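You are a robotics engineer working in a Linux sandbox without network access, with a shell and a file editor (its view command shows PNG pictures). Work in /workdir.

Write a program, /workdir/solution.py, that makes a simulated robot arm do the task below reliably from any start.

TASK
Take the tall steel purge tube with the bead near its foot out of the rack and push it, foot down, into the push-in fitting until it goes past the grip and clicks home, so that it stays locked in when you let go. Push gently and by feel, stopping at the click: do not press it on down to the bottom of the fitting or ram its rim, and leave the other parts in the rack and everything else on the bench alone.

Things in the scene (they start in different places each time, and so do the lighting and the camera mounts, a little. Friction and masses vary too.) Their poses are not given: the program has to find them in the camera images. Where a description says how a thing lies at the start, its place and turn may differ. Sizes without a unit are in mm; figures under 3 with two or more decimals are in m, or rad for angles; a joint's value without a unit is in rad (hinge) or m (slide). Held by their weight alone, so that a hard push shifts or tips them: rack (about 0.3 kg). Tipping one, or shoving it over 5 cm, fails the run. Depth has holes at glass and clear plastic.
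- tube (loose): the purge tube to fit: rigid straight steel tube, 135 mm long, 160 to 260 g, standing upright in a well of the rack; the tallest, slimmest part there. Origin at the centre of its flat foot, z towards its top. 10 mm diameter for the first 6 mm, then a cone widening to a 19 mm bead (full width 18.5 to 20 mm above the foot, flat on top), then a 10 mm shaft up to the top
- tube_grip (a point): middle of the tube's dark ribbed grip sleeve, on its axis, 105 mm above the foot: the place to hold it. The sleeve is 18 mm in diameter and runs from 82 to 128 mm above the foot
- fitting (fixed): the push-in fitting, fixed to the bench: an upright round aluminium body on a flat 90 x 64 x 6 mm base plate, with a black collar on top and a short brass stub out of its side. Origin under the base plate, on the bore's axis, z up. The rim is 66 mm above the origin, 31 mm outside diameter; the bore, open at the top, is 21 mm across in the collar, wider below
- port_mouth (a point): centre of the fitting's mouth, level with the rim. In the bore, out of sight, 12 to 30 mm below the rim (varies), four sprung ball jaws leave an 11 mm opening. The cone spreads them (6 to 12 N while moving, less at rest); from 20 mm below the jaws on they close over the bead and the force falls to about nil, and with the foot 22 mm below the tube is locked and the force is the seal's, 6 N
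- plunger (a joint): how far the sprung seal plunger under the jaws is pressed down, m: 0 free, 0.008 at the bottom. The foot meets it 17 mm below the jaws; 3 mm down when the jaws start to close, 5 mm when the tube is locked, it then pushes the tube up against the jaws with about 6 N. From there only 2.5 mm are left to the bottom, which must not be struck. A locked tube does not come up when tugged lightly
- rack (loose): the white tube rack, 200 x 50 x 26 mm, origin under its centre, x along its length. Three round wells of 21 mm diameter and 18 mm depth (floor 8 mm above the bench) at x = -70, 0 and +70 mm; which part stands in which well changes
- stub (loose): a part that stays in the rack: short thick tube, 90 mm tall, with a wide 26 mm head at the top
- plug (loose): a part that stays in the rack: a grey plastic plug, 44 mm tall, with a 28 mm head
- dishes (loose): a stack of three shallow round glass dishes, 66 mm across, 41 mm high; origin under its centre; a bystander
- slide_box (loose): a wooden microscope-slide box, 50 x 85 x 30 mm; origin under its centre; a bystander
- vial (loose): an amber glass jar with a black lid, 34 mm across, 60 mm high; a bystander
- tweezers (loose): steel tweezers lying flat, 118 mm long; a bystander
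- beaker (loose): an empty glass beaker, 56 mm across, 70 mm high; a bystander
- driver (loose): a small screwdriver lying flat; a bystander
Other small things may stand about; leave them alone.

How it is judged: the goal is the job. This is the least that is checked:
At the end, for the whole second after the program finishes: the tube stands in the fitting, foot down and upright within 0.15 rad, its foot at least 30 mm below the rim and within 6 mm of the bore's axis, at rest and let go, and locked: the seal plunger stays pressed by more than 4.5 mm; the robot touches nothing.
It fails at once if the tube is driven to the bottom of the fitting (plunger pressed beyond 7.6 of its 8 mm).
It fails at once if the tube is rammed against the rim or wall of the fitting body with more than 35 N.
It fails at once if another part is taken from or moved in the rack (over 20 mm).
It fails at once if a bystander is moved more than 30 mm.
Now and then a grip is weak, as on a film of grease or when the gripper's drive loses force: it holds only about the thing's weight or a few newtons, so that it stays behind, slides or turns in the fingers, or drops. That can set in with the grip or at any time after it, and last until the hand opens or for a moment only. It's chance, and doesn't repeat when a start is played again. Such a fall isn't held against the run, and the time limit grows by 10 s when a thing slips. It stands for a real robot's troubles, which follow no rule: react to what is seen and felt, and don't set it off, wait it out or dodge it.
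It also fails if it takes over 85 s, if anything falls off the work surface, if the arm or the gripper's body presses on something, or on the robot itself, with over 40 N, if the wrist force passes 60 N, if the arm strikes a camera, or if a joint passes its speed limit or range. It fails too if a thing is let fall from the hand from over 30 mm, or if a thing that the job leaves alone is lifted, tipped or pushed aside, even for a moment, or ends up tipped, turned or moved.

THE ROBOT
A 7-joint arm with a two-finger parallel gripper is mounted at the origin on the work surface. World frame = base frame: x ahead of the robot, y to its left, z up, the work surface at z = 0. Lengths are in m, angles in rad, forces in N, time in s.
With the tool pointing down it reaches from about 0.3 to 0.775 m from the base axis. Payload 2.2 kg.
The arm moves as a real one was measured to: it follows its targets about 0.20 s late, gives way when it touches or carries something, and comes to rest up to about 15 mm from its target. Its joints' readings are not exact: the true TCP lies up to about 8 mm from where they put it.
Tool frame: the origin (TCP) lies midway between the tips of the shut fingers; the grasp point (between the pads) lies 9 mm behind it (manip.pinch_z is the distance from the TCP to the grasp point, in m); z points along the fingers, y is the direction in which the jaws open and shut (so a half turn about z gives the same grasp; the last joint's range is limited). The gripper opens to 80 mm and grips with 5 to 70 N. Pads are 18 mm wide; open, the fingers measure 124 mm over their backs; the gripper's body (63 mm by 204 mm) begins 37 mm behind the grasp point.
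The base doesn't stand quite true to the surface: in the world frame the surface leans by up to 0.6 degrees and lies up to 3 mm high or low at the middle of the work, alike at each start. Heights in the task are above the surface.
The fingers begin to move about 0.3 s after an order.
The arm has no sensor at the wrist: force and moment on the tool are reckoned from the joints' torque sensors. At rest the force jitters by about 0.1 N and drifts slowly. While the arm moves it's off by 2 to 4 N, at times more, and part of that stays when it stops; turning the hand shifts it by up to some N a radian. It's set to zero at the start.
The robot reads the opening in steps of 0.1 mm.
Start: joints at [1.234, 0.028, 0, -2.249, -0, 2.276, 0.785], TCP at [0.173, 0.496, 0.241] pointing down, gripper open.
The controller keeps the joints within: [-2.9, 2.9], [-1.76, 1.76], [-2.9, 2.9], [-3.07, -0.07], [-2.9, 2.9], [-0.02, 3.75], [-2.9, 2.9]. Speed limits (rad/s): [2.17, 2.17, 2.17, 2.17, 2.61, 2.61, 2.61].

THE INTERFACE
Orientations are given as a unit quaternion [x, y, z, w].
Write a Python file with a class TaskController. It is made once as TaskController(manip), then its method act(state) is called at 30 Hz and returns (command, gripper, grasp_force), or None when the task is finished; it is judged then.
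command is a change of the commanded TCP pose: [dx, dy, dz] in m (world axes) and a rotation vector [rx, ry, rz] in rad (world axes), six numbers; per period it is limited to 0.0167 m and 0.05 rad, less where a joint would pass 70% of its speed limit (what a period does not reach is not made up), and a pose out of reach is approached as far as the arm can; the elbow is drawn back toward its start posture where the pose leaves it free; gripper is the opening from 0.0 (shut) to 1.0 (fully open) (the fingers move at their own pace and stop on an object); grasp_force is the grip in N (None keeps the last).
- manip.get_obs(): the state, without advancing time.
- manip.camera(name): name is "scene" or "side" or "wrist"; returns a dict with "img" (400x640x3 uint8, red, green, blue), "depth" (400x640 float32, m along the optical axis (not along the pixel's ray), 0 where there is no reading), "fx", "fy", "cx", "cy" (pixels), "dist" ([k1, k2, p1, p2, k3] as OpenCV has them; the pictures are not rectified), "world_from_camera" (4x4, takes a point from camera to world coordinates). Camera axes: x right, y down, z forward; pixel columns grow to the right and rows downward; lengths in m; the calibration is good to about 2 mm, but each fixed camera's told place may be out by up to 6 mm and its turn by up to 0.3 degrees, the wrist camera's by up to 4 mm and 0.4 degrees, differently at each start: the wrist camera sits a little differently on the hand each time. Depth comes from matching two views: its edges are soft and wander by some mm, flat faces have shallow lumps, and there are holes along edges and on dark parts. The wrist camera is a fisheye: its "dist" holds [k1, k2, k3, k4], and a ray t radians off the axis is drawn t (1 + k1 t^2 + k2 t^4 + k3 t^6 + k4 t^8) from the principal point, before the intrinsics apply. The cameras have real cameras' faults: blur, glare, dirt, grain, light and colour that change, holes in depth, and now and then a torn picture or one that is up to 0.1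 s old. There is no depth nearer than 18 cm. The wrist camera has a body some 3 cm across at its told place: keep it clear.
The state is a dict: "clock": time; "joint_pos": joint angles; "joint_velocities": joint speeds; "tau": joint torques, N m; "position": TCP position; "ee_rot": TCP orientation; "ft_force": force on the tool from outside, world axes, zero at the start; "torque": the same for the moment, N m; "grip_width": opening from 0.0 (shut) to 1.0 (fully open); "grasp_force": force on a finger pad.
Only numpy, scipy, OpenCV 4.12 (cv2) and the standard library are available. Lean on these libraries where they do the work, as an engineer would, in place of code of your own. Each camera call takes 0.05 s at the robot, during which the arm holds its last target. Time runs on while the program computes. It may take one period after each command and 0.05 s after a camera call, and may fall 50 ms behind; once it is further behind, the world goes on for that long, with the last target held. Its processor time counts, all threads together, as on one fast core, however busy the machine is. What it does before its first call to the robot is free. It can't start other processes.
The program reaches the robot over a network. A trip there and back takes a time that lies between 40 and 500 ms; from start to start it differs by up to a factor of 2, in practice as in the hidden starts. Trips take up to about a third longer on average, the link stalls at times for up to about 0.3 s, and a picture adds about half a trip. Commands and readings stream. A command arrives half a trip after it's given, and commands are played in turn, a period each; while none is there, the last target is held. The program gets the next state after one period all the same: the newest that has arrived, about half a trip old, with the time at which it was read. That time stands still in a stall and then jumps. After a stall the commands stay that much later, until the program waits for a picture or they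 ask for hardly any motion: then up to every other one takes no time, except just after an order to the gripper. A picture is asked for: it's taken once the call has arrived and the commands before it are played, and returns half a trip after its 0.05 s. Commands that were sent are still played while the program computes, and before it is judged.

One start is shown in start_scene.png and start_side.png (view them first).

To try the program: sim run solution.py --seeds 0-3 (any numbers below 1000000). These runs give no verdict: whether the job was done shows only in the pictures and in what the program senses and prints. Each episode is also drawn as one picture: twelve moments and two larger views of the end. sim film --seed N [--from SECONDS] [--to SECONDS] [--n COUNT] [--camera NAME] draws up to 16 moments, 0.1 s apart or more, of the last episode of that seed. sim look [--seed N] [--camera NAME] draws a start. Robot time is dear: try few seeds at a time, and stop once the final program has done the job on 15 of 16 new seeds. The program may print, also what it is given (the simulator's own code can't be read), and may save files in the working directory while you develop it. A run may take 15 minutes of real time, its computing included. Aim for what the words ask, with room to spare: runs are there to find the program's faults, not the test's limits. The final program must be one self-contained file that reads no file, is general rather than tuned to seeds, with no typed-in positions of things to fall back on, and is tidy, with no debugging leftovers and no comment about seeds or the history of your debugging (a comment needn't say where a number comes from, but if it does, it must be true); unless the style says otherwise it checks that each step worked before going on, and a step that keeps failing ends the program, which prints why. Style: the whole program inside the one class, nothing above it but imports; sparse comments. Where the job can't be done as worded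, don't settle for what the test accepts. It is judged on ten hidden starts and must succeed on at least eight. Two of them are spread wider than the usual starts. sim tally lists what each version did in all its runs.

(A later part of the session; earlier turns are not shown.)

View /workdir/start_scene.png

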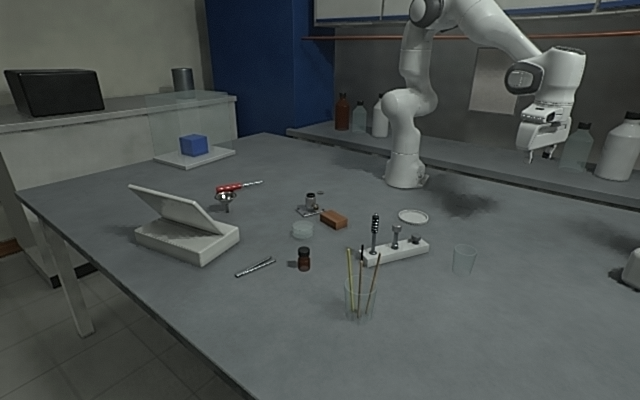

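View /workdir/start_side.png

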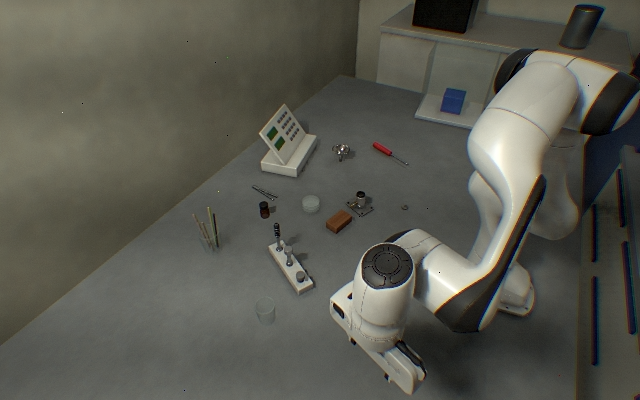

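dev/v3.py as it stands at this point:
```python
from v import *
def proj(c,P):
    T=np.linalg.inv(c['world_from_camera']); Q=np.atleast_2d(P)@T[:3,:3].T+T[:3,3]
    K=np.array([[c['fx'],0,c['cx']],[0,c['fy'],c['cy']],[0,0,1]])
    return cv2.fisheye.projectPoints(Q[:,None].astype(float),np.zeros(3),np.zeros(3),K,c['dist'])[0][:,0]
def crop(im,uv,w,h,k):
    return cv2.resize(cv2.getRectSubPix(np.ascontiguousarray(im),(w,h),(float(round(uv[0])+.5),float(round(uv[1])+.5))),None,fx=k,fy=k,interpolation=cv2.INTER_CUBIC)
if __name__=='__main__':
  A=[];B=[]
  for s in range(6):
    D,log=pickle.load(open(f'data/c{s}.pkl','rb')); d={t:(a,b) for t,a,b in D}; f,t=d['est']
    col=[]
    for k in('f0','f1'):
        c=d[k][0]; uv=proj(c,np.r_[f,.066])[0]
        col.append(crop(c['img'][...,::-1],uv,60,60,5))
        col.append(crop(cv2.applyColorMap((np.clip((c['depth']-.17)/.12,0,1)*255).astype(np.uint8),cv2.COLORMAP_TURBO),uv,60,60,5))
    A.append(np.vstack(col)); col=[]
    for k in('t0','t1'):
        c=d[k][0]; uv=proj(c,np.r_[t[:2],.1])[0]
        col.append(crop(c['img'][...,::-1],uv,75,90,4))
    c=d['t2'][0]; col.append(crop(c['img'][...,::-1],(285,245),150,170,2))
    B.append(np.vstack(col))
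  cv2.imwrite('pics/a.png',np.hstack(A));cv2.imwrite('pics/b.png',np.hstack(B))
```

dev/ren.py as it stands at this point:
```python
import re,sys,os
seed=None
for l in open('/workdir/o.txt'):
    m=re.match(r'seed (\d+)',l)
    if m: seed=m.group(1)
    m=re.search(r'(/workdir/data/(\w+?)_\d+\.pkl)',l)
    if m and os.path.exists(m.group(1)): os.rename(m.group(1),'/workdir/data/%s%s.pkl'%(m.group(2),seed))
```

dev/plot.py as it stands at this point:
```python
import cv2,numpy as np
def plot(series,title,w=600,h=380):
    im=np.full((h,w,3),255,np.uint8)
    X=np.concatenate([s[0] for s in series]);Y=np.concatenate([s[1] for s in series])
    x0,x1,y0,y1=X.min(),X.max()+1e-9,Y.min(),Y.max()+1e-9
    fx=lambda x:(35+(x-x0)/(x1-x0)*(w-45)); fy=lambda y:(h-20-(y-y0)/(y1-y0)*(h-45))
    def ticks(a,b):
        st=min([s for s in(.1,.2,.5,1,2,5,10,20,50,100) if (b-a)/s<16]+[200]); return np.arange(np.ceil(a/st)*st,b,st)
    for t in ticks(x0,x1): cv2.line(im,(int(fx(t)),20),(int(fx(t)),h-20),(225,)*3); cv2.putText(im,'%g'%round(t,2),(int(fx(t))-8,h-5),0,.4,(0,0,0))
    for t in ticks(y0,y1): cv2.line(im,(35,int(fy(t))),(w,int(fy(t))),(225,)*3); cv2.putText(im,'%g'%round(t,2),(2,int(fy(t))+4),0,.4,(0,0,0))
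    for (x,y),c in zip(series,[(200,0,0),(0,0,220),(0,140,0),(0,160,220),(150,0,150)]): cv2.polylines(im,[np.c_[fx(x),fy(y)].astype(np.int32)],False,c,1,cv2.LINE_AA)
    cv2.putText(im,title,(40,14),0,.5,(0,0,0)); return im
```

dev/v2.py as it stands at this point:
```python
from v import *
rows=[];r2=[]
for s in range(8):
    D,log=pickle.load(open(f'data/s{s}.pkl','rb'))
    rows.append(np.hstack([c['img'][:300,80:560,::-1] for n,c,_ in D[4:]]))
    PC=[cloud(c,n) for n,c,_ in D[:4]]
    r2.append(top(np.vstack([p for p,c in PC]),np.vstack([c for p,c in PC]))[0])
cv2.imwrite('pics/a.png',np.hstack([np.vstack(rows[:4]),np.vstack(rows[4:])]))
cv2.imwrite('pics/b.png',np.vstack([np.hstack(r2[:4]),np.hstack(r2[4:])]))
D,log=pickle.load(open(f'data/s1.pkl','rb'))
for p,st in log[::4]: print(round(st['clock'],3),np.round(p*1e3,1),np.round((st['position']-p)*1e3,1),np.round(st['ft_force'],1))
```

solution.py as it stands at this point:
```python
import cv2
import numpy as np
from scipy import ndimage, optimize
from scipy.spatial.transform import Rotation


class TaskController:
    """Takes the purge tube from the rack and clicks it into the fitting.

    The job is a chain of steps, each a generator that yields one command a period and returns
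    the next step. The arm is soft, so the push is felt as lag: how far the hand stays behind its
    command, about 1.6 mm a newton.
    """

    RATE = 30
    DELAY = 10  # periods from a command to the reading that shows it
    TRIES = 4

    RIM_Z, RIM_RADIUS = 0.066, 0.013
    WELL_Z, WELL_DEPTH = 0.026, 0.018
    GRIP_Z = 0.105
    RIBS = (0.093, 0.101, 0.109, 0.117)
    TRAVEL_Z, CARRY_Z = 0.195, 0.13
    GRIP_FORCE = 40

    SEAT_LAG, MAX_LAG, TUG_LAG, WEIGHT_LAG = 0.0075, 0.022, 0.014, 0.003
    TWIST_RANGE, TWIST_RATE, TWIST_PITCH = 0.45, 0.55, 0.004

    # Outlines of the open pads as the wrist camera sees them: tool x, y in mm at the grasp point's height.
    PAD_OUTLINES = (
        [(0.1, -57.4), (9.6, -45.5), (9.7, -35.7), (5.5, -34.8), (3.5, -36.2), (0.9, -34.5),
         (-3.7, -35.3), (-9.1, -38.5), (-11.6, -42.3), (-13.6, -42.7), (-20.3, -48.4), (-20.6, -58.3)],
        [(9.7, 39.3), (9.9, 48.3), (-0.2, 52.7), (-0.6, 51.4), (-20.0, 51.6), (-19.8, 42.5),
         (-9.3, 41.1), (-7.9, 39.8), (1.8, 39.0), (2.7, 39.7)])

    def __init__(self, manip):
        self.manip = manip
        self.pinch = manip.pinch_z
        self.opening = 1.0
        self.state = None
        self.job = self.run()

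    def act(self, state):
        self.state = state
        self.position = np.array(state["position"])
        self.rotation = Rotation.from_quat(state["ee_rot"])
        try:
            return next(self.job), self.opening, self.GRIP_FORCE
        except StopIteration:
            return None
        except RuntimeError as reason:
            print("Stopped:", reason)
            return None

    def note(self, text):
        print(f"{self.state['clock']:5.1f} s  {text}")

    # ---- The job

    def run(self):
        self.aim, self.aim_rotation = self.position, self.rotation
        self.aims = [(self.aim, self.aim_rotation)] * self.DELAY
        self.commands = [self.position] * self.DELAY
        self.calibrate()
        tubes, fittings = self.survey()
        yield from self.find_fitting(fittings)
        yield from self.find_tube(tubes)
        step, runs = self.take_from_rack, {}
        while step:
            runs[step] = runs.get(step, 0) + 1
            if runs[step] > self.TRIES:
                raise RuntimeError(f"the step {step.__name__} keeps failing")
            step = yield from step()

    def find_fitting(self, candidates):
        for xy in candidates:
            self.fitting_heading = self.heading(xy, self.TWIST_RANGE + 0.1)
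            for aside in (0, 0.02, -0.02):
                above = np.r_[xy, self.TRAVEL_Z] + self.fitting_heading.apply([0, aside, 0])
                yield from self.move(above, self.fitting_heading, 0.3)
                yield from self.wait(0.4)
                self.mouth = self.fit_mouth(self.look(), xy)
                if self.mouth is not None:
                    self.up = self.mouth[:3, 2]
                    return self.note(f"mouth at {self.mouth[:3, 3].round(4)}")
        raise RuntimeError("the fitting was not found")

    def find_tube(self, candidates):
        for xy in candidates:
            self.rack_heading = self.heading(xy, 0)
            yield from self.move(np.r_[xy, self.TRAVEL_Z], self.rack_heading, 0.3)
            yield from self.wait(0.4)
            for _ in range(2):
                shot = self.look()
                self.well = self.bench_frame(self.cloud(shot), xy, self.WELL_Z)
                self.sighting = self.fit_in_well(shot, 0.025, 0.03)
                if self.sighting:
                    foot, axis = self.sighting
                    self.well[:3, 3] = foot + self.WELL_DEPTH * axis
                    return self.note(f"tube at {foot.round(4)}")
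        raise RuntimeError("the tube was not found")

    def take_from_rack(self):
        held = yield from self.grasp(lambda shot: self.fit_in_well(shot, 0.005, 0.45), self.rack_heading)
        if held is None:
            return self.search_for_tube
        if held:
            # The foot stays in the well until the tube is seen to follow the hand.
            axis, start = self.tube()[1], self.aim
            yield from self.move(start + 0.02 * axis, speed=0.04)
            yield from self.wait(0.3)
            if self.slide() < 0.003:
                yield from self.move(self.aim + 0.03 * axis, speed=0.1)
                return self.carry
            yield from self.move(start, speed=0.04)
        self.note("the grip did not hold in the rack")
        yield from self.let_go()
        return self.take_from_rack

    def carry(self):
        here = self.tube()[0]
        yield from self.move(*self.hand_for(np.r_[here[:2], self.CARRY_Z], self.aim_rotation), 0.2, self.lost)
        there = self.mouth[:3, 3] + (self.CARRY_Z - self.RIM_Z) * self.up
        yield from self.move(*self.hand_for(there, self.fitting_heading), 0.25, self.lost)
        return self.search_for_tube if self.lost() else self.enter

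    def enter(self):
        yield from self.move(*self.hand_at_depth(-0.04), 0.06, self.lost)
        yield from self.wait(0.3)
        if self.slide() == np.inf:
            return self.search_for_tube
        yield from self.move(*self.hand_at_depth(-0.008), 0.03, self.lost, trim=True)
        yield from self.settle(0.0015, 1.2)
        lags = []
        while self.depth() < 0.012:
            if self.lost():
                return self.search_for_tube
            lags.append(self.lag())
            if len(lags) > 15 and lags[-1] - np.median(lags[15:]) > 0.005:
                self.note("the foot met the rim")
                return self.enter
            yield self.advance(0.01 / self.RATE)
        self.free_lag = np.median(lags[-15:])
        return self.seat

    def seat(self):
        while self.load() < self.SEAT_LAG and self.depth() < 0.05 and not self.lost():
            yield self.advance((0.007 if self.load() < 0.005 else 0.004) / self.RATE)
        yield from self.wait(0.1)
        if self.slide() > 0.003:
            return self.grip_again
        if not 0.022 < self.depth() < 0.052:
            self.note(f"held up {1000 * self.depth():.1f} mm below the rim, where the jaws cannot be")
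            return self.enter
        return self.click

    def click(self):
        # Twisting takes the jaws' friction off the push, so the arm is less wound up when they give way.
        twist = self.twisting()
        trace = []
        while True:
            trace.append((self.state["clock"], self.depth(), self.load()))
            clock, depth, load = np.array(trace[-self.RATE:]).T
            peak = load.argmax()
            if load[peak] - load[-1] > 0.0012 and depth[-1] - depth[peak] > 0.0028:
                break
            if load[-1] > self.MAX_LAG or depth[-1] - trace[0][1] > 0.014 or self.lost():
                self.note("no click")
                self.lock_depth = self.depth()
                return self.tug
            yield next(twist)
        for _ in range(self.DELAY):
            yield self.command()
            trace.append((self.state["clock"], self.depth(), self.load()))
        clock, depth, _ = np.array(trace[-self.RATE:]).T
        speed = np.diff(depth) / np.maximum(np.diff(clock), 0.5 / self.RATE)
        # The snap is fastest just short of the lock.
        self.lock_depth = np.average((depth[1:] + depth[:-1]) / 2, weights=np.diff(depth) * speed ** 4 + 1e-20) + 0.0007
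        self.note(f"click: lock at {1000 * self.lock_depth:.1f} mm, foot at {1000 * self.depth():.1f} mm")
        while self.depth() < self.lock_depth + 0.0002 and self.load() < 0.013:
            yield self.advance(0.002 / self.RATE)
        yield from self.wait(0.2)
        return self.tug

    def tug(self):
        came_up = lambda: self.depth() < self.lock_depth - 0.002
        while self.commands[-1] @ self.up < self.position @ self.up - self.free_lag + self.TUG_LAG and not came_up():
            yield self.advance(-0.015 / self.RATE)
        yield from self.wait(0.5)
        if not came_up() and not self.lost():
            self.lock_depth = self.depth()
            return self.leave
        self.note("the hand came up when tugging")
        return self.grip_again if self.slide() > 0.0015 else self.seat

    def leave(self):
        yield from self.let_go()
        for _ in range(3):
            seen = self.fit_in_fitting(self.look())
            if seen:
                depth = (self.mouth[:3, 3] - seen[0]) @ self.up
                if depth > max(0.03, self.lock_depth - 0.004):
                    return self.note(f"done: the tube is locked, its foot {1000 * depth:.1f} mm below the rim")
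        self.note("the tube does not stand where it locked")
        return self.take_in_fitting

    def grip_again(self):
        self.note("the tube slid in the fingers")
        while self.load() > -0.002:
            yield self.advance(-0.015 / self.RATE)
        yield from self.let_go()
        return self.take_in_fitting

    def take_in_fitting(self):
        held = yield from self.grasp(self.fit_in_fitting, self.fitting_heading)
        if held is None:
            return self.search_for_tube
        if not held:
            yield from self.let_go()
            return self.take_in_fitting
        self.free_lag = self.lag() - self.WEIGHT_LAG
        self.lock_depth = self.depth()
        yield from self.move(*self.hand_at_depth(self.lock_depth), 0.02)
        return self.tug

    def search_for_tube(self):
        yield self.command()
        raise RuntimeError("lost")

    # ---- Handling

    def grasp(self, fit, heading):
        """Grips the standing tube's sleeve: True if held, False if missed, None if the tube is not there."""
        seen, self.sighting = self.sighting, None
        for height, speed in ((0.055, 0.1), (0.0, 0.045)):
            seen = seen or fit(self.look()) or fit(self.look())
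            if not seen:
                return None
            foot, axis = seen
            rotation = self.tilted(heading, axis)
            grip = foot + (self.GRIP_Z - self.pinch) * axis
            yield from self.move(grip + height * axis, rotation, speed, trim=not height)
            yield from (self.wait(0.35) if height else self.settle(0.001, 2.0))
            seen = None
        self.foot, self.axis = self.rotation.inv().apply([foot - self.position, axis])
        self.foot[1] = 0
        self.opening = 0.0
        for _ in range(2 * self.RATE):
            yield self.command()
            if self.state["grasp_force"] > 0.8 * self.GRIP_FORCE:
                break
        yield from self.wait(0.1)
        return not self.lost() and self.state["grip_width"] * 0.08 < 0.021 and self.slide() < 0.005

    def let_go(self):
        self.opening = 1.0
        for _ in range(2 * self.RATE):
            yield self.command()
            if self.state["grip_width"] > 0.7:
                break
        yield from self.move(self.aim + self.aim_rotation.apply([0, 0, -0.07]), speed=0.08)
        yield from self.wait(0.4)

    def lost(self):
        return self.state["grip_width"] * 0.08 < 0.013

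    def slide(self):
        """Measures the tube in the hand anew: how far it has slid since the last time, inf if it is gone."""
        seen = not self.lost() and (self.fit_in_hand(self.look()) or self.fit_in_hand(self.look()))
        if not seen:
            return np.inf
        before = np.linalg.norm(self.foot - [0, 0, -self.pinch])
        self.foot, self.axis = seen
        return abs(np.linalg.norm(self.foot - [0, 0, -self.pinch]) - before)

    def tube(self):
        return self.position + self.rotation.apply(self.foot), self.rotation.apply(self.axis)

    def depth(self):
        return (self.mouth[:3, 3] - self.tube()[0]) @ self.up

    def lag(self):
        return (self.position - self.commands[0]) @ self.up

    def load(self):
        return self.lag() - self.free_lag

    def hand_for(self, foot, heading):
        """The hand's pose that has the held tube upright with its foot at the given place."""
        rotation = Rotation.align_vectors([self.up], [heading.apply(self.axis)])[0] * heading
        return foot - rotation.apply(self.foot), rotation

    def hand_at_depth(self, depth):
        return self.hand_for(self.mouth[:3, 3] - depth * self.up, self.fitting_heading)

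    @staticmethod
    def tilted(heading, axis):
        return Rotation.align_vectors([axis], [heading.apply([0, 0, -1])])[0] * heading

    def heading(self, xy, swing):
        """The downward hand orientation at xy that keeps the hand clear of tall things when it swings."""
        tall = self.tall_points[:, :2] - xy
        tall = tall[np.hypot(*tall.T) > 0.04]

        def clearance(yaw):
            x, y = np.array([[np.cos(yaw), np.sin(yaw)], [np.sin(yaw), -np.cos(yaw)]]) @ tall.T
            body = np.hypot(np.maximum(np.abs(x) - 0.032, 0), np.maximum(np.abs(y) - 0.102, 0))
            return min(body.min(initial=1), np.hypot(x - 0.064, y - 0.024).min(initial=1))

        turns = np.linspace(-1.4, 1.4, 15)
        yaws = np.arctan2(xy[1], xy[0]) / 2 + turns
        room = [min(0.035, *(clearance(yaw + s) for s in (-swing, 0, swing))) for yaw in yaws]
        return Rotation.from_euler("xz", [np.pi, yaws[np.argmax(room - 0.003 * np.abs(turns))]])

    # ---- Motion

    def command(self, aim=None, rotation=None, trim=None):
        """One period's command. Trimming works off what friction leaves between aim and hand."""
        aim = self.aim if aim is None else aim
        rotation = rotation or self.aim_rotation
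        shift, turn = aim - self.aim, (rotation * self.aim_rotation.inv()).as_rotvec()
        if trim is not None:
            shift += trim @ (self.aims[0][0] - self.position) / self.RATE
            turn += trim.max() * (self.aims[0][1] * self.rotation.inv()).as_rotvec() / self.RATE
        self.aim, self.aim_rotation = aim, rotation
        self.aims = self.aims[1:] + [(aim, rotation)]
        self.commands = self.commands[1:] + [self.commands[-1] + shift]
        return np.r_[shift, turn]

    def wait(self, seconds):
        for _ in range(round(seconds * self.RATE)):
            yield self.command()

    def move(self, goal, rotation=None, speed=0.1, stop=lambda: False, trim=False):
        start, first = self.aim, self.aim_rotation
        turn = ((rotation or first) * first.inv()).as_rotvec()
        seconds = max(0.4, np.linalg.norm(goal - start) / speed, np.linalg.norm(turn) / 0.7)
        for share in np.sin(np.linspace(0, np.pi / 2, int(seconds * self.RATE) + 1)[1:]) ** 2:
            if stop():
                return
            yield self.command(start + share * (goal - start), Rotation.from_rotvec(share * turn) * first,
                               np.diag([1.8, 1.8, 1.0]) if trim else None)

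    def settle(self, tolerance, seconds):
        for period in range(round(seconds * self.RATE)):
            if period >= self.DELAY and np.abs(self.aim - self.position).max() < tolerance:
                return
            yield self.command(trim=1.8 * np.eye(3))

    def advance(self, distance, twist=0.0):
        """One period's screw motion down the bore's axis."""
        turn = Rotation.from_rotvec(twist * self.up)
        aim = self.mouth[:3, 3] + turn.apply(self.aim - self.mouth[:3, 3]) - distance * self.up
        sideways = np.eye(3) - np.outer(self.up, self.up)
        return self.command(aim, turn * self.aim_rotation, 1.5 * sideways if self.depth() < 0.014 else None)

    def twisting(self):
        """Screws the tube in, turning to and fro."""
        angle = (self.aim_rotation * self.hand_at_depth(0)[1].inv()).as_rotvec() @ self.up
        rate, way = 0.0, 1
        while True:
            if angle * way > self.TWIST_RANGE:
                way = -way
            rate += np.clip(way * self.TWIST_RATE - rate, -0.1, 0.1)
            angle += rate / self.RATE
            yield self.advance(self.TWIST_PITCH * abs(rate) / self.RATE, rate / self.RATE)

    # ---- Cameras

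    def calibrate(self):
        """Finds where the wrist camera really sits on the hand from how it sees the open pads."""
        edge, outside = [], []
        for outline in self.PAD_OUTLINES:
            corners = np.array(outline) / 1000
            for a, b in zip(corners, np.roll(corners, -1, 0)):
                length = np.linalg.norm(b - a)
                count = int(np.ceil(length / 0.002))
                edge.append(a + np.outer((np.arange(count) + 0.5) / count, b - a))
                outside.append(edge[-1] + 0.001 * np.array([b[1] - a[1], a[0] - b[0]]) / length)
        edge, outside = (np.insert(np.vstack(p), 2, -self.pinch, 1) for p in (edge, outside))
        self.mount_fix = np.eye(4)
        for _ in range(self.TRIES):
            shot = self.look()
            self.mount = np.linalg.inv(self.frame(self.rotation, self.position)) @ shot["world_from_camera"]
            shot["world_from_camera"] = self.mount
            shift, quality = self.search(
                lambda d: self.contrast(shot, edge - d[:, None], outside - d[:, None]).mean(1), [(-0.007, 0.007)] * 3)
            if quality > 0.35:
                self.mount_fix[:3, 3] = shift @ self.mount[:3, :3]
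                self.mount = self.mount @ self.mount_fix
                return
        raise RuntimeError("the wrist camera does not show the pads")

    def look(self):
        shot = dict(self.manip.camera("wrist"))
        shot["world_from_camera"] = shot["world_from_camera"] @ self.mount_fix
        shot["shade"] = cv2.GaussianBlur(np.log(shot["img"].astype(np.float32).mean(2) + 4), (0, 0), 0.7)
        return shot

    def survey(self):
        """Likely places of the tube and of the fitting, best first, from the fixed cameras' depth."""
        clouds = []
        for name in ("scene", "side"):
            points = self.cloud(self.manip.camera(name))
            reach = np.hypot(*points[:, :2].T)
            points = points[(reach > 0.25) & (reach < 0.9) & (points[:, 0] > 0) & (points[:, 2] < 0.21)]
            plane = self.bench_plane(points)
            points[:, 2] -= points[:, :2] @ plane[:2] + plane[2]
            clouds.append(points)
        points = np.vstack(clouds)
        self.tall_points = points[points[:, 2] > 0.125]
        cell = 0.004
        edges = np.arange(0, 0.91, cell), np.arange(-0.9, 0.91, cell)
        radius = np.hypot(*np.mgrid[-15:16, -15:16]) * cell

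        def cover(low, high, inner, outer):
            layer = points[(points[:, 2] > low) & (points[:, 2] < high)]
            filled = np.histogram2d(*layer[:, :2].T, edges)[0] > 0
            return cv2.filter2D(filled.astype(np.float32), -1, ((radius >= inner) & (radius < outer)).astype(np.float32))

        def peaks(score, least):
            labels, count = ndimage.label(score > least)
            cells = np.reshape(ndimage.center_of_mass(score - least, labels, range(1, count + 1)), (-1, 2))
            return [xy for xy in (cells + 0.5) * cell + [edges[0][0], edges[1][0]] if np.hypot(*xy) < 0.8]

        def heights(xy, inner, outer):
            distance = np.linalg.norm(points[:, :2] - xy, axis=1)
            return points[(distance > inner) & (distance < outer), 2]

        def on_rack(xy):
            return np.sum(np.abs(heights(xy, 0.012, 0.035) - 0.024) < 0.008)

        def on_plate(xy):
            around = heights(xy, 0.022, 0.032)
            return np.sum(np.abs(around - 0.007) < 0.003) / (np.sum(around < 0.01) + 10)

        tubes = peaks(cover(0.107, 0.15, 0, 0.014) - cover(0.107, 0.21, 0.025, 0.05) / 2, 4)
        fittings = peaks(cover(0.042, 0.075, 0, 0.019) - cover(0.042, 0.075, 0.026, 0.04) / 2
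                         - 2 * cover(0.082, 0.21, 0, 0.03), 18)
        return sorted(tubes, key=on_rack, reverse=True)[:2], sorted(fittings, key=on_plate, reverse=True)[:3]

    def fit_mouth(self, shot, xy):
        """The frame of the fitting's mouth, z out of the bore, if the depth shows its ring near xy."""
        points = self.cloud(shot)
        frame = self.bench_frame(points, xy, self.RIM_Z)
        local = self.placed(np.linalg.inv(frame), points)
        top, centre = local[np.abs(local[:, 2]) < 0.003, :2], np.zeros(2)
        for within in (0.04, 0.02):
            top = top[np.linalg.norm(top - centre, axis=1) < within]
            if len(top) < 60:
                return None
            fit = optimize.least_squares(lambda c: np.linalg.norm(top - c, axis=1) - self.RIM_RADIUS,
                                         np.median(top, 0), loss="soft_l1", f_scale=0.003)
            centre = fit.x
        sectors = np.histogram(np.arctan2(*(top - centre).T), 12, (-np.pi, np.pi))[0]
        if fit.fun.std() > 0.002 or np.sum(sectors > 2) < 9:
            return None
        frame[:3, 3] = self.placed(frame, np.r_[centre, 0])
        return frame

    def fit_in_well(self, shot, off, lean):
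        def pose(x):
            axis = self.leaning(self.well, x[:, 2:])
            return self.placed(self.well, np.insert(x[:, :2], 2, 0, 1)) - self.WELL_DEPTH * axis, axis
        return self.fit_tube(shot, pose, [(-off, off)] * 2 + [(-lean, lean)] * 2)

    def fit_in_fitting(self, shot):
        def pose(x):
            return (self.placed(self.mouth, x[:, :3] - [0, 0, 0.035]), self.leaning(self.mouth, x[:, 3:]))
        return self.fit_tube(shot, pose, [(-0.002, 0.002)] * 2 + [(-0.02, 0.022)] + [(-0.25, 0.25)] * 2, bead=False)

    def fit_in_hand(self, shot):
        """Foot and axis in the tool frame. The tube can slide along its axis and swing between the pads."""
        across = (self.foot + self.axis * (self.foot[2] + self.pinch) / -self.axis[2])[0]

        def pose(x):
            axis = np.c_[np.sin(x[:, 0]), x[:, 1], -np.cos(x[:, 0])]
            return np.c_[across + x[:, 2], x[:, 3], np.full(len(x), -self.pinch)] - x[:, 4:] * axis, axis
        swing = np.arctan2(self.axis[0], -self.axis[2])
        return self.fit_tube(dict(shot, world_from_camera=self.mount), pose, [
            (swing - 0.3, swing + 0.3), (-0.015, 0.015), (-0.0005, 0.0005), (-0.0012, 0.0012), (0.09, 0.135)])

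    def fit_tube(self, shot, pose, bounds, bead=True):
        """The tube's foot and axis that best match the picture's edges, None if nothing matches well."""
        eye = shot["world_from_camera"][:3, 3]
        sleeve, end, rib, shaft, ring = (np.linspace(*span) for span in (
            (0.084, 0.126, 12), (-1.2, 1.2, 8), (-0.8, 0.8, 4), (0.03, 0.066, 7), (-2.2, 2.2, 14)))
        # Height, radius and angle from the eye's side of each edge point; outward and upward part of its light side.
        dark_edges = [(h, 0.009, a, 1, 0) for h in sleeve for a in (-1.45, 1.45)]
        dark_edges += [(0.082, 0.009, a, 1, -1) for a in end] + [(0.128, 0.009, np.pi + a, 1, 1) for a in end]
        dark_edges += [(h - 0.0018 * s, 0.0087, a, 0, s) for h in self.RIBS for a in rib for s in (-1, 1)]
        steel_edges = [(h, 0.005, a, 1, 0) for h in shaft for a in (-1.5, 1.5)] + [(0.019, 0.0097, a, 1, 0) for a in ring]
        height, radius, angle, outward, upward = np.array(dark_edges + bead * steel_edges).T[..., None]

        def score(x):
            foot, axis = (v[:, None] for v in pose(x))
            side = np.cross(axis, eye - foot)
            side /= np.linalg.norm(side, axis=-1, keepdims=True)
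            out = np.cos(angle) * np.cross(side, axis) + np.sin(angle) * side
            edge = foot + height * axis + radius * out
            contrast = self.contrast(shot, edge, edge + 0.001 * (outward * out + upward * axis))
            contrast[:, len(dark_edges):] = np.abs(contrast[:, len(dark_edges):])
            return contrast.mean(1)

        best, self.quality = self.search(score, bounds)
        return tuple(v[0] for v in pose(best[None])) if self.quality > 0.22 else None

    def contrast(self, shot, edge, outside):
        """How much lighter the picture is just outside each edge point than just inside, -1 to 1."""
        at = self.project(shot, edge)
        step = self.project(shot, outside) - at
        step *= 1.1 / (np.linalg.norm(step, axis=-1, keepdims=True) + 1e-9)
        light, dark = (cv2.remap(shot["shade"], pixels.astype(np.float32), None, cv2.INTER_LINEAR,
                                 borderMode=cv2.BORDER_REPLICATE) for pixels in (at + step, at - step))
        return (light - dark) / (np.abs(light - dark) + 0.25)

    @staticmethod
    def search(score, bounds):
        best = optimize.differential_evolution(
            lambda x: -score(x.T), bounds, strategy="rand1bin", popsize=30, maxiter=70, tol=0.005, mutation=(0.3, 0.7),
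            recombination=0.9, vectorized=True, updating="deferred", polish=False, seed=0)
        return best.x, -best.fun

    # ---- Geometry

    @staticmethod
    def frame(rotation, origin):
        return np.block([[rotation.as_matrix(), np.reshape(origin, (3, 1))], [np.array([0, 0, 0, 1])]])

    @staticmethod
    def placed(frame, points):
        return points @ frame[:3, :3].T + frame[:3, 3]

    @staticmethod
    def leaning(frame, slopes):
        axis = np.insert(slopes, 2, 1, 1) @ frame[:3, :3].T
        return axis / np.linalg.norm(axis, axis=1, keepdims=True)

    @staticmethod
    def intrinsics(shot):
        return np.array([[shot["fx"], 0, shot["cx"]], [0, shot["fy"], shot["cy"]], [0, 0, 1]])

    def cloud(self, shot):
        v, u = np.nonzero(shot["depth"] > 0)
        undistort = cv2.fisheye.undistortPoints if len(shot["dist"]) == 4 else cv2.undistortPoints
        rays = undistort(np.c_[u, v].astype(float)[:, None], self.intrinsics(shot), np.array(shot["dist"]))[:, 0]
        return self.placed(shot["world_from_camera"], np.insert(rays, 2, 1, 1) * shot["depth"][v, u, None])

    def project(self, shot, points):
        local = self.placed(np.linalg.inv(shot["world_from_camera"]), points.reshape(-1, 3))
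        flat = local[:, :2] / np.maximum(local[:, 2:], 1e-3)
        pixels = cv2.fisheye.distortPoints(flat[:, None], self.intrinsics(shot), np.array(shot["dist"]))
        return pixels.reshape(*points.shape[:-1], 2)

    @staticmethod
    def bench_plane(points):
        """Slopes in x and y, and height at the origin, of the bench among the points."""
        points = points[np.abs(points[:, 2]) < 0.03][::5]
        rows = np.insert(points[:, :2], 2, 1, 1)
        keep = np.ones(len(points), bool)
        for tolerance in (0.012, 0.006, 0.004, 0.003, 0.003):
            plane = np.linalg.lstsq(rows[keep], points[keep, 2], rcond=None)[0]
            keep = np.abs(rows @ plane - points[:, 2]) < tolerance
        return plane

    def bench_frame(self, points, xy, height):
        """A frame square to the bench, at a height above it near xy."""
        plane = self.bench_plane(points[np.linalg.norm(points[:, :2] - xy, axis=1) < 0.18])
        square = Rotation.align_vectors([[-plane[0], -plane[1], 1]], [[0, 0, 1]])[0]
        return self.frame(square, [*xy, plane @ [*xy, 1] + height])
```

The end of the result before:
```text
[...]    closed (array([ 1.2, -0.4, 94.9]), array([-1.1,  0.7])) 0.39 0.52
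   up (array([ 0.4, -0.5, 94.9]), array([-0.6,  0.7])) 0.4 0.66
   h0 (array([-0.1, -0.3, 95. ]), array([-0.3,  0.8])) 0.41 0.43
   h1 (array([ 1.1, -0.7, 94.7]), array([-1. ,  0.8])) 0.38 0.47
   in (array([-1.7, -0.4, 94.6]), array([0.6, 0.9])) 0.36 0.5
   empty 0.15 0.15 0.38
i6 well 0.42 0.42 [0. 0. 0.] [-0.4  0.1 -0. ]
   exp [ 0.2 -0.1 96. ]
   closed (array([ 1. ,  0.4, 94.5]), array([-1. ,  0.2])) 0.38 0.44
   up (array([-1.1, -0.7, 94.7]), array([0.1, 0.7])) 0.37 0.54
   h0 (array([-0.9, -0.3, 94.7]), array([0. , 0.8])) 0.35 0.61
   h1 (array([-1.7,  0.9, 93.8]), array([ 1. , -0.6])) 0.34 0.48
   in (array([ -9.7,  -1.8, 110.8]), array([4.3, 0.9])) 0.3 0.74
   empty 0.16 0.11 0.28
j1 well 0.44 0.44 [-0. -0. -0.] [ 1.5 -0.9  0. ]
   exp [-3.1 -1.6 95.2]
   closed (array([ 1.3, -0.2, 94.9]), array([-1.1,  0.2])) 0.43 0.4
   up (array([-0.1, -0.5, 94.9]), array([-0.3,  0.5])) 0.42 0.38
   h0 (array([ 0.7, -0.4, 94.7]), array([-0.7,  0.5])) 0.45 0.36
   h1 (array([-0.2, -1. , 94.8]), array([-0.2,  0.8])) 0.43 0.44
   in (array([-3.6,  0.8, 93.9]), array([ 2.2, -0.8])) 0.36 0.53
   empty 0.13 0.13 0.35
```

```bash
cd /workdir; cat > dev/t4.py <<'E'
import sys; sys.path.insert(0,'/workdir')
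from v3 import *
from solution import TaskController as TC
class M: pinch_z=.0088
def overlay(k,c,foot,ax,col,im,m,w,h,z):
    s=np.cross(ax,[0,1,0.1]); s/=np.linalg.norm(s); t=np.cross(ax,s); a=np.linspace(0,6.28,24)[:,None]
    for hh,r in((0,.005),(.02,.0095),(.082,.009),(.117,.009)):
        for u in k.project(c,foot+hh*ax+r*(np.cos(a)*s+np.sin(a)*t)): cv2.circle(im,tuple(((u-m+[(w-1)/2,(h-1)/2])*z-.5).round().astype(int).tolist()),1,col,-1)
if __name__=='__main__':
  B=[]
  for s in 'i0 i1 i2 i3 i4 i6'.split():
    D,log=pickle.load(open(f'data/{s}.pkl','rb')); d={t:(a,b) for t,a,b in D}; F,foot=d['est']; k=TC(M())
    c=d['up'][0]; k.mount=np.linalg.inv(c['tool'])@c['world_from_camera']; k.mouth=F
    c=d['t1'][0]; t=c['tool'][:2,3]; k.well=k.bench_frame(k.cloud(c),t,.026); ft,ax=k.fit_in_well(c,.025,.03)
    T=np.linalg.inv(d['closed'][0]['tool']); k.foot=k.placed(T,ft); k.axis=T[:3,:3]@ax; col=[]
    for n in('closed','h0'):
        c=dict(d[n][0],world_from_camera=k.mount); r=k.fit_in_hand(c); m=np.array([295,230]); im=crop(c['img'][...,::-1],m,50,100,6); im=cv2.normalize(im,None,0,255,cv2.NORM_MINMAX)
        overlay(k,c,*r,(0,255,0),im,m,50,100,6)
        if n=='closed': overlay(k,c,k.foot,k.axis,(0,0,255),im,m,50,100,6)
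        col.append(im)
    B.append(np.vstack(col))
  cv2.imwrite('pics/b.png',np.hstack(B))
E
python3 dev/t4.py
```

View /workdir/pics/b.png

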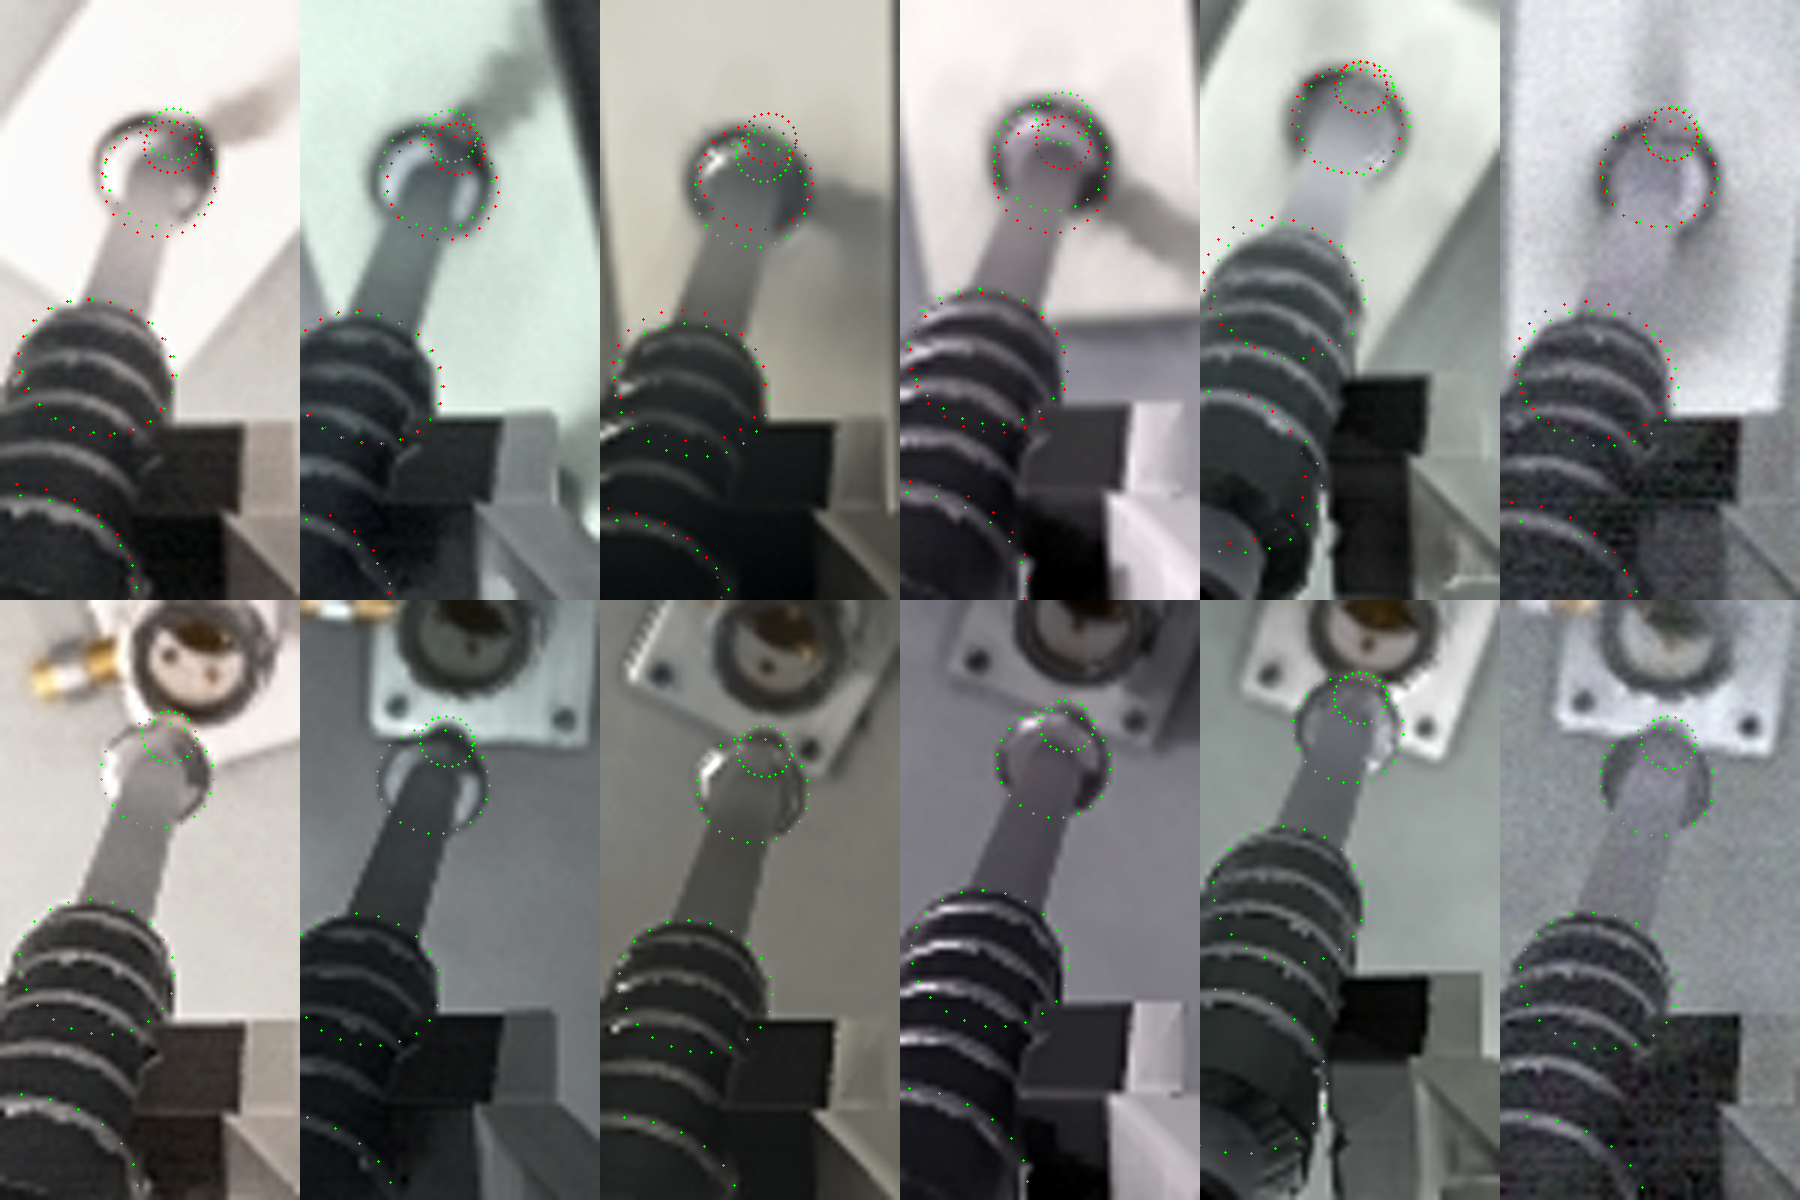

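```bash
cd /workdir; python3 - <<'E'
s=open('solution.py').read()
def rep(a,b):
    global s
    assert s.count(a)==1,(s.count(a),a); s=s.replace(a,b)
a=s.index("    def fit_in_well(");b=s.index("    def contrast(")
s=s[:a]+'''    def fit_in_well(self, shots, off=0.005, lean=0.45):
        def pose(x):
            axis = self.leaning(self.well, x[:, 2:])
            return self.placed(self.well, np.insert(x[:, :2], 2, 0, 1)) - self.WELL_DEPTH * axis, axis
        return self.fit_tube(shots, pose, [(-off, off)] * 2 + [(-lean, lean)] * 2, "well")

    def fit_in_fitting(self, shots, lean=0.25):
        def pose(x):
            return self.placed(self.mouth, x[:, :3]), self.leaning(self.mouth, x[:, 3:])
        return self.fit_tube(shots, pose, [(-0.002, 0.002)] * 2 + [(-0.056, -0.014)] + [(-lean, lean)] * 2, None)

    def fit_in_hand(self, shot):
        """Foot and axis in the tool frame. The tube can slide along its axis and swing between the pads."""
        shots = [dict(shot, world_from_camera=self.mount)]
        reach, swing = self.reach(), np.arctan2(self.axis[0], -self.axis[2])
        across = self.foot[0] + reach * self.axis[0]

        def pose(x):
            axis = np.c_[np.sin(x[:, 0]), x[:, 1], -np.cos(x[:, 0])]
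            return np.c_[np.full(len(x), across), x[:, 2], np.full(len(x), -self.pinch)] - x[:, 3:] * axis, axis

        # The ribs repeat, so a far match must be clearly better than the near one.
        fits = [self.fit_tube(shots, pose, [(swing - turn, swing + turn), (-0.006, 0.006), (-0.0012, 0.0012), reaches],
                              "bead" if bead else None)
                for turn, reaches, bead in ((0.1, (reach - 0.004, reach + 0.004), True), (0.35, (0.085, 0.135), True))]
        near, far = (fit.quality if fit else 0 for fit in fits)
        return fits[int(far > near + 0.02)]

    def fit_tube(self, shots, pose, bounds, bottom):
        """The tube's foot and axis that best match the pictures' edges, None if nothing matches well."""
        sleeve, end, rib, shaft, ring = (np.linspace(*span) for span in (
            (0.084, 0.126, 12), (-1.2, 1.2, 8), (-0.8, 0.8, 4), (0.03, 0.066, 7), (-2.2, 2.2, 14)))
        # Height, radius and angle from the eye's side of each edge point; outward and upward part of its light side.
        dark = [(h, 0.009, a, 1, 0) for h in sleeve for a in (-1.45, 1.45)]
        dark += [(0.082, 0.009, a, 1, -1) for a in end] + [(0.128, 0.009, np.pi + a, 1, 1) for a in end]
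        dark += [(h - 0.0018 * s, 0.0087, a, 0, s) for h in self.RIBS for a in rib for s in (-1, 1)]
        steel = [(h, 0.005, a, 1, 0) for h in shaft for a in (-1.5, 1.5)] if bottom else []
        if bottom == "well":
            dark += [(0.019, 0.0102, a, 1, 0) for a in ring]
        elif bottom == "bead":
            steel += [(0.019, 0.0095, a, 1, 0) for a in ring]
        height, radius, angle, outward, upward = np.array(dark + steel).T[..., None]

        def match(shot, foot, axis):
            sight = shot["world_from_camera"][:3, 3] - foot - self.GRIP_Z * axis
            side = np.cross(axis, sight / np.linalg.norm(sight, axis=-1, keepdims=True))
            broadside = np.linalg.norm(side, axis=-1, keepdims=True)
            out = (np.cos(angle) * np.cross(side, axis) + np.sin(angle) * side) / broadside
            edge = foot + height * axis + radius * out
            contrast = self.contrast(shot, edge, edge + 0.001 * (outward * out + upward * axis))
            contrast[:, len(dark):] = np.abs(contrast[:, len(dark):])
            # Seen end on, the outline would match any dark ring.
            return contrast.mean(1) * np.minimum(broadside[:, 0, 0] / 0.3, 1)

        best, quality = self.search(
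            lambda x: np.mean([match(shot, *(v[:, None] for v in pose(x))) for shot in shots], 0), bounds)
        return self.Sighting(*(v[0] for v in pose(best[None])), quality) if quality > 0.2 else None

'''+s[b:]
rep('''[(swing - turn, swing + turn), (-0.006, 0.006), (-0.0012, 0.0012), reaches],
                              "bead" if bead else None)
                for turn, reaches, bead in ((0.1, (reach - 0.004, reach + 0.004), True), (0.35, (0.085, 0.135), True))]''','''[(swing - turn, swing + turn), (-0.006, 0.006), (-0.0012, 0.0012), span], "bead")
                for turn, span in ((0.1, (reach - 0.004, reach + 0.004)), (0.35, (0.085, 0.135)))]''')
rep("import cv2\n","from collections import namedtuple\n\nimport cv2\n")
rep("    def __init__(",'''    Sighting = namedtuple("Sighting", "foot axis quality")

    def __init__(''')
rep("self.fit_in_well(shot, 0.025, 0.03)","self.fit_in_well([shot], 0.025, 0.03)")
rep("foot, axis = self.sighting\n","foot, axis, _ = self.sighting\n")
rep("self.grasp(lambda shot: self.fit_in_well(shot, 0.005, 0.45), self.rack_heading)","self.grasp(self.fit_in_well, self.rack_heading)")
rep("self.fit_in_fitting(self.look())\n","self.fit_in_fitting([self.look()], 0.1)\n")
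rep("seen[0])","seen.foot)")
rep('''        for height, speed in ((0.055, 0.1), (0.0, 0.045)):
            seen = seen or fit(self.look()) or fit(self.look())
            if not seen:
                return None
            foot, axis = seen
''','''        if not seen:
            shots = [self.look()]
            yield from self.move(self.aim + self.aim_rotation.apply([0, 0.06, 0]))
            yield from self.wait(0.3)
            seen = fit(shots + [self.look()])
        for height, speed in ((0.055, 0.1), (0.0, 0.045)):
            if not height:
                seen = fit([self.look()]) or fit([self.look()])
            if not seen:
                return None
            foot, axis, _ = seen
''')
rep("2.0))\n            seen = None\n","2.0))\n")
rep('''        before = np.linalg.norm(self.foot - [0, 0, -self.pinch])
        self.foot, self.axis = seen
        return abs(np.linalg.norm(self.foot - [0, 0, -self.pinch]) - before)
''','''        before = self.reach()
        self.foot, self.axis, _ = seen
        return abs(self.reach() - before)

    def reach(self):
        """How far up the held tube the pads are."""
        return (self.foot[2] + self.pinch) / -self.axis[2]
''')
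rep("(np.sum(around < 0.01) + 10)","(len(around) + 10)")
open('solution.py','w').write(s)
E
cat > dev/wrap.py <<'E'

import pickle, time as _t, sys as _s
_TC=TaskController
class TaskController(_TC):
    def __init__(s,m):
        s.L=[]; s.S=[]; s.tag=''; s.E=[]; super().__init__(m)
    def hook(s): pass
    def act(s,st):
        r=super().act(st)
        g=s.job.gi_yieldfrom; tag=g.__name__ if g else ''
        if tag!=s.tag: s.tag=tag; print('   [%.1f %s]'%(st['clock'],tag),end='')
        ins=hasattr(s,'foot') and hasattr(s,'mouth')
        s.L.append(dict(st=st,tag=tag,aim=s.aim,aimr=s.aim_rotation.as_quat(),cmd=s.commands[-1],depth=s.depth() if ins else 0,lag=s.lag() if ins else 0,free=getattr(s,'free_lag',0),op=s.opening,
            off=(s.tube()[0]-s.mouth[:3,3]+s.depth()*s.up) if ins else 0))
        if r is None:
            n='/workdir/data/r_%d.pkl'%int(_t.time()*1e6%1e12); pickle.dump((s.L,s.S,s.E,{k:getattr(s,k,None) for k in('mouth','well','mount')}),open(n,'wb')); print(n); return r
        o=s.hook()
        return r if o is None else (r[0],)+o
    def look(s):
        c=super().look(); s.S.append((s.state['clock'],s.tag,c)); return c
    def fit_tube(s,*a):
        r=super().fit_tube(*a); s.E.append((len(s.S)-1,r and tuple(r))); return r
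    def slide(s):
        r=super().slide(); print(' slide %.1f foot %s q %s;'%(r*1e3,(s.foot*1e3).round(1),[e[1] and round(float(e[1][2]),2) for e in s.E[-2:]]),end=''); return r
E
cat > dev/r.sh <<'E'
cd /workdir; cat solution.py dev/wrap.py $2 > dev/tmp.py; sim run dev/tmp.py --seeds $1 > o.txt; python3 dev/ren.py; grep -v "drawn" o.txt | sed 's/(forces smoothed.*limit)//'; grep drawn o.txt | tail -1
E
cat > dev/p4.py <<'E'
from plot import *
import sys,pickle
A=[]
for s in sys.argv[1:]:
    L=pickle.load(open(f'data/r{s}.pkl','rb'))[0]
    L=[l for l in L if l['tag'] in('seat','click','tug')]
    if not L: continue
    dep=np.array([l['depth'] for l in L])*1e3; ld=np.array([l['lag']-l['free'] for l in L])*1e3; f=np.array([l['st']['ft_force'][2] for l in L])
    m=dep>dep.max()-20
    A.append(plot([(dep[m],f[m]),(dep[m],ld[m])],s+' f, load vs depth',470,450))
while len(A)%4: A.append(A[0]*0)
cv2.imwrite('pics/a.png',np.vstack([np.hstack(A[i:i+4]) for i in range(0,len(A),4)]))
E
bash dev/r.sh 4-7; python3 dev/p4.py 4 5 6 7
```

View /workdir/pics/a.png

```text
seed 4: ran (33.61 s, 0.39 s of it while the program computed)
  peaks : {'wrist_N': 5.35, 'joint_speed': 0.41}
  printed:
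       [0.0 find_fitting]  3.8 s  mouth at [ 0.6642 -0.2014  0.0732]
       [3.8 find_tube]  5.8 s  tube at [0.6037 0.2169 0.0135]
       [5.8 take_from_rack] slide 1.9 foot [-5.2 -1.  93.3] q [0.29, 0.29]; slide 0.2 foot [-3.9 -0.9 93.5] q [0.3, 0.3];   [11.6 carry]   [13.7 enter] slide 0.3 foot [-2.8 -0.4 93.2] q [0.35, 0.35];   [18.5 seat] slide 0.6 foot [-5.8  0.5 92.5] q [0.33, 0.33];   [22.6 click] 27.5 s  click: lock at 37.1 mm, foot at 37.6 mm
       [27.7 tug]   [29.8 leave] 32.0 s  done: the tube is locked, its foot 51.6 mm below the rim
       [32.0 ]/workdir/data/r_217070725384.pkl
seed 5: ran (33.11 s, 0.4 s of it while the program computed)
  peaks : {'wrist_N': 5.52, 'joint_speed': 0.4}
  printed:
       [0.0 find_fitting]  2.8 s  mouth at [0.6691 0.2293 0.0729]
       [2.8 find_tube]  4.5 s  tube at [ 0.5492 -0.1042  0.014 ]
       [4.5 take_from_rack] slide 2.5 foot [ 1.9  1.1 93.1] q [0.32, 0.32]; slide 0.1 foot [-0.   0.7 93. ] q [0.32, 0.32];   [11.0 carry]   [12.8 enter] slide 0.1 foot [-1.   0.4 92.9] q [0.33, 0.33];   [18.6 seat] slide 0.2 foot [ 0.6  1.3 93.1] q [0.33, 0.33];   [21.9 click] 27.1 s  click: lock at 33.4 mm, foot at 33.7 mm
       [27.2 tug]   [29.4 leave] 31.5 s  done: the tube is locked, its foot 55.5 mm below the rim
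       [31.5 ]/workdir/data/r_217071599326.pkl
seed 6: ran (41.76 s, 0.76 s of it while the program computed)
  peaks : {'wrist_N': 5.03, 'joint_speed': 0.54}
  printed:
       [0.0 find_fitting]  3.7 s  mouth at [ 0.6757 -0.0722  0.0739]
       [3.7 find_tube]  5.1 s  tube at [0.5338 0.0644 0.0138]
       [5.1 take_from_rack] slide 1.5 foot [-2.1  0.9 93. ] q [0.34, 0.34]; slide 0.3 foot [-1.6  1.6 92.8] q [0.33, 0.33];   [13.0 carry]   [14.1 enter] slide 0.3 foot [-2.7  0.6 92.5] q [0.3, 0.3]; 20.0 s  the foot met the rim
     slide 0.4 foot [-4.  -0.4 92.8] q [0.31, 0.31];   [25.4 seat] slide 0.1 foot [-2.4  0.7 93. ] q [0.3, 0.3];   [30.9 click] 35.5 s  click: lock at 47.2 mm, foot at 48.1 mm
       [35.7 tug]   [37.8 leave] 40.0 s  done: the tube is locked, its foot 55.6 mm below the rim
       [40.0 ]/workdir/data/r_217087844231.pkl
seed 7: ran (32.39 s, 0.57 s of it while the program computed)
  peaks : {'wrist_N': 4.92, 'joint_speed': 0.31}
  printed:
       [0.0 find_fitting]  2.6 s  mouth at [0.5262 0.1809 0.0715]
       [2.6 find_tube]  4.5 s  tube at [ 0.5634 -0.1766  0.0149]
       [4.5 take_from_rack] slide 0.9 foot [-4.6 -0.7 93.5] q [0.36, 0.36]; slide 0.3 foot [-4.  -0.5 93.8] q [0.39, 0.39];   [12.4 carry]   [14.2 enter] slide 0.0 foot [-4.1 -0.9 93.9] q [0.36, 0.36];   [18.9 seat] slide 0.4 foot [-1.3  0.8 93.5] q [0.36, 0.36];   [23.6 click] 26.3 s  click: lock at 38.7 mm, foot at 39.2 mm
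       [26.5 tug]   [28.4 leave] 30.6 s  done: the tube is locked, its foot 55.9 mm below the rim
       [30.6 ]/workdir/data/r_217065504784.pkl
4 run
seed 7 drawn, picture: /workdir/pics/film_31_7.png
```

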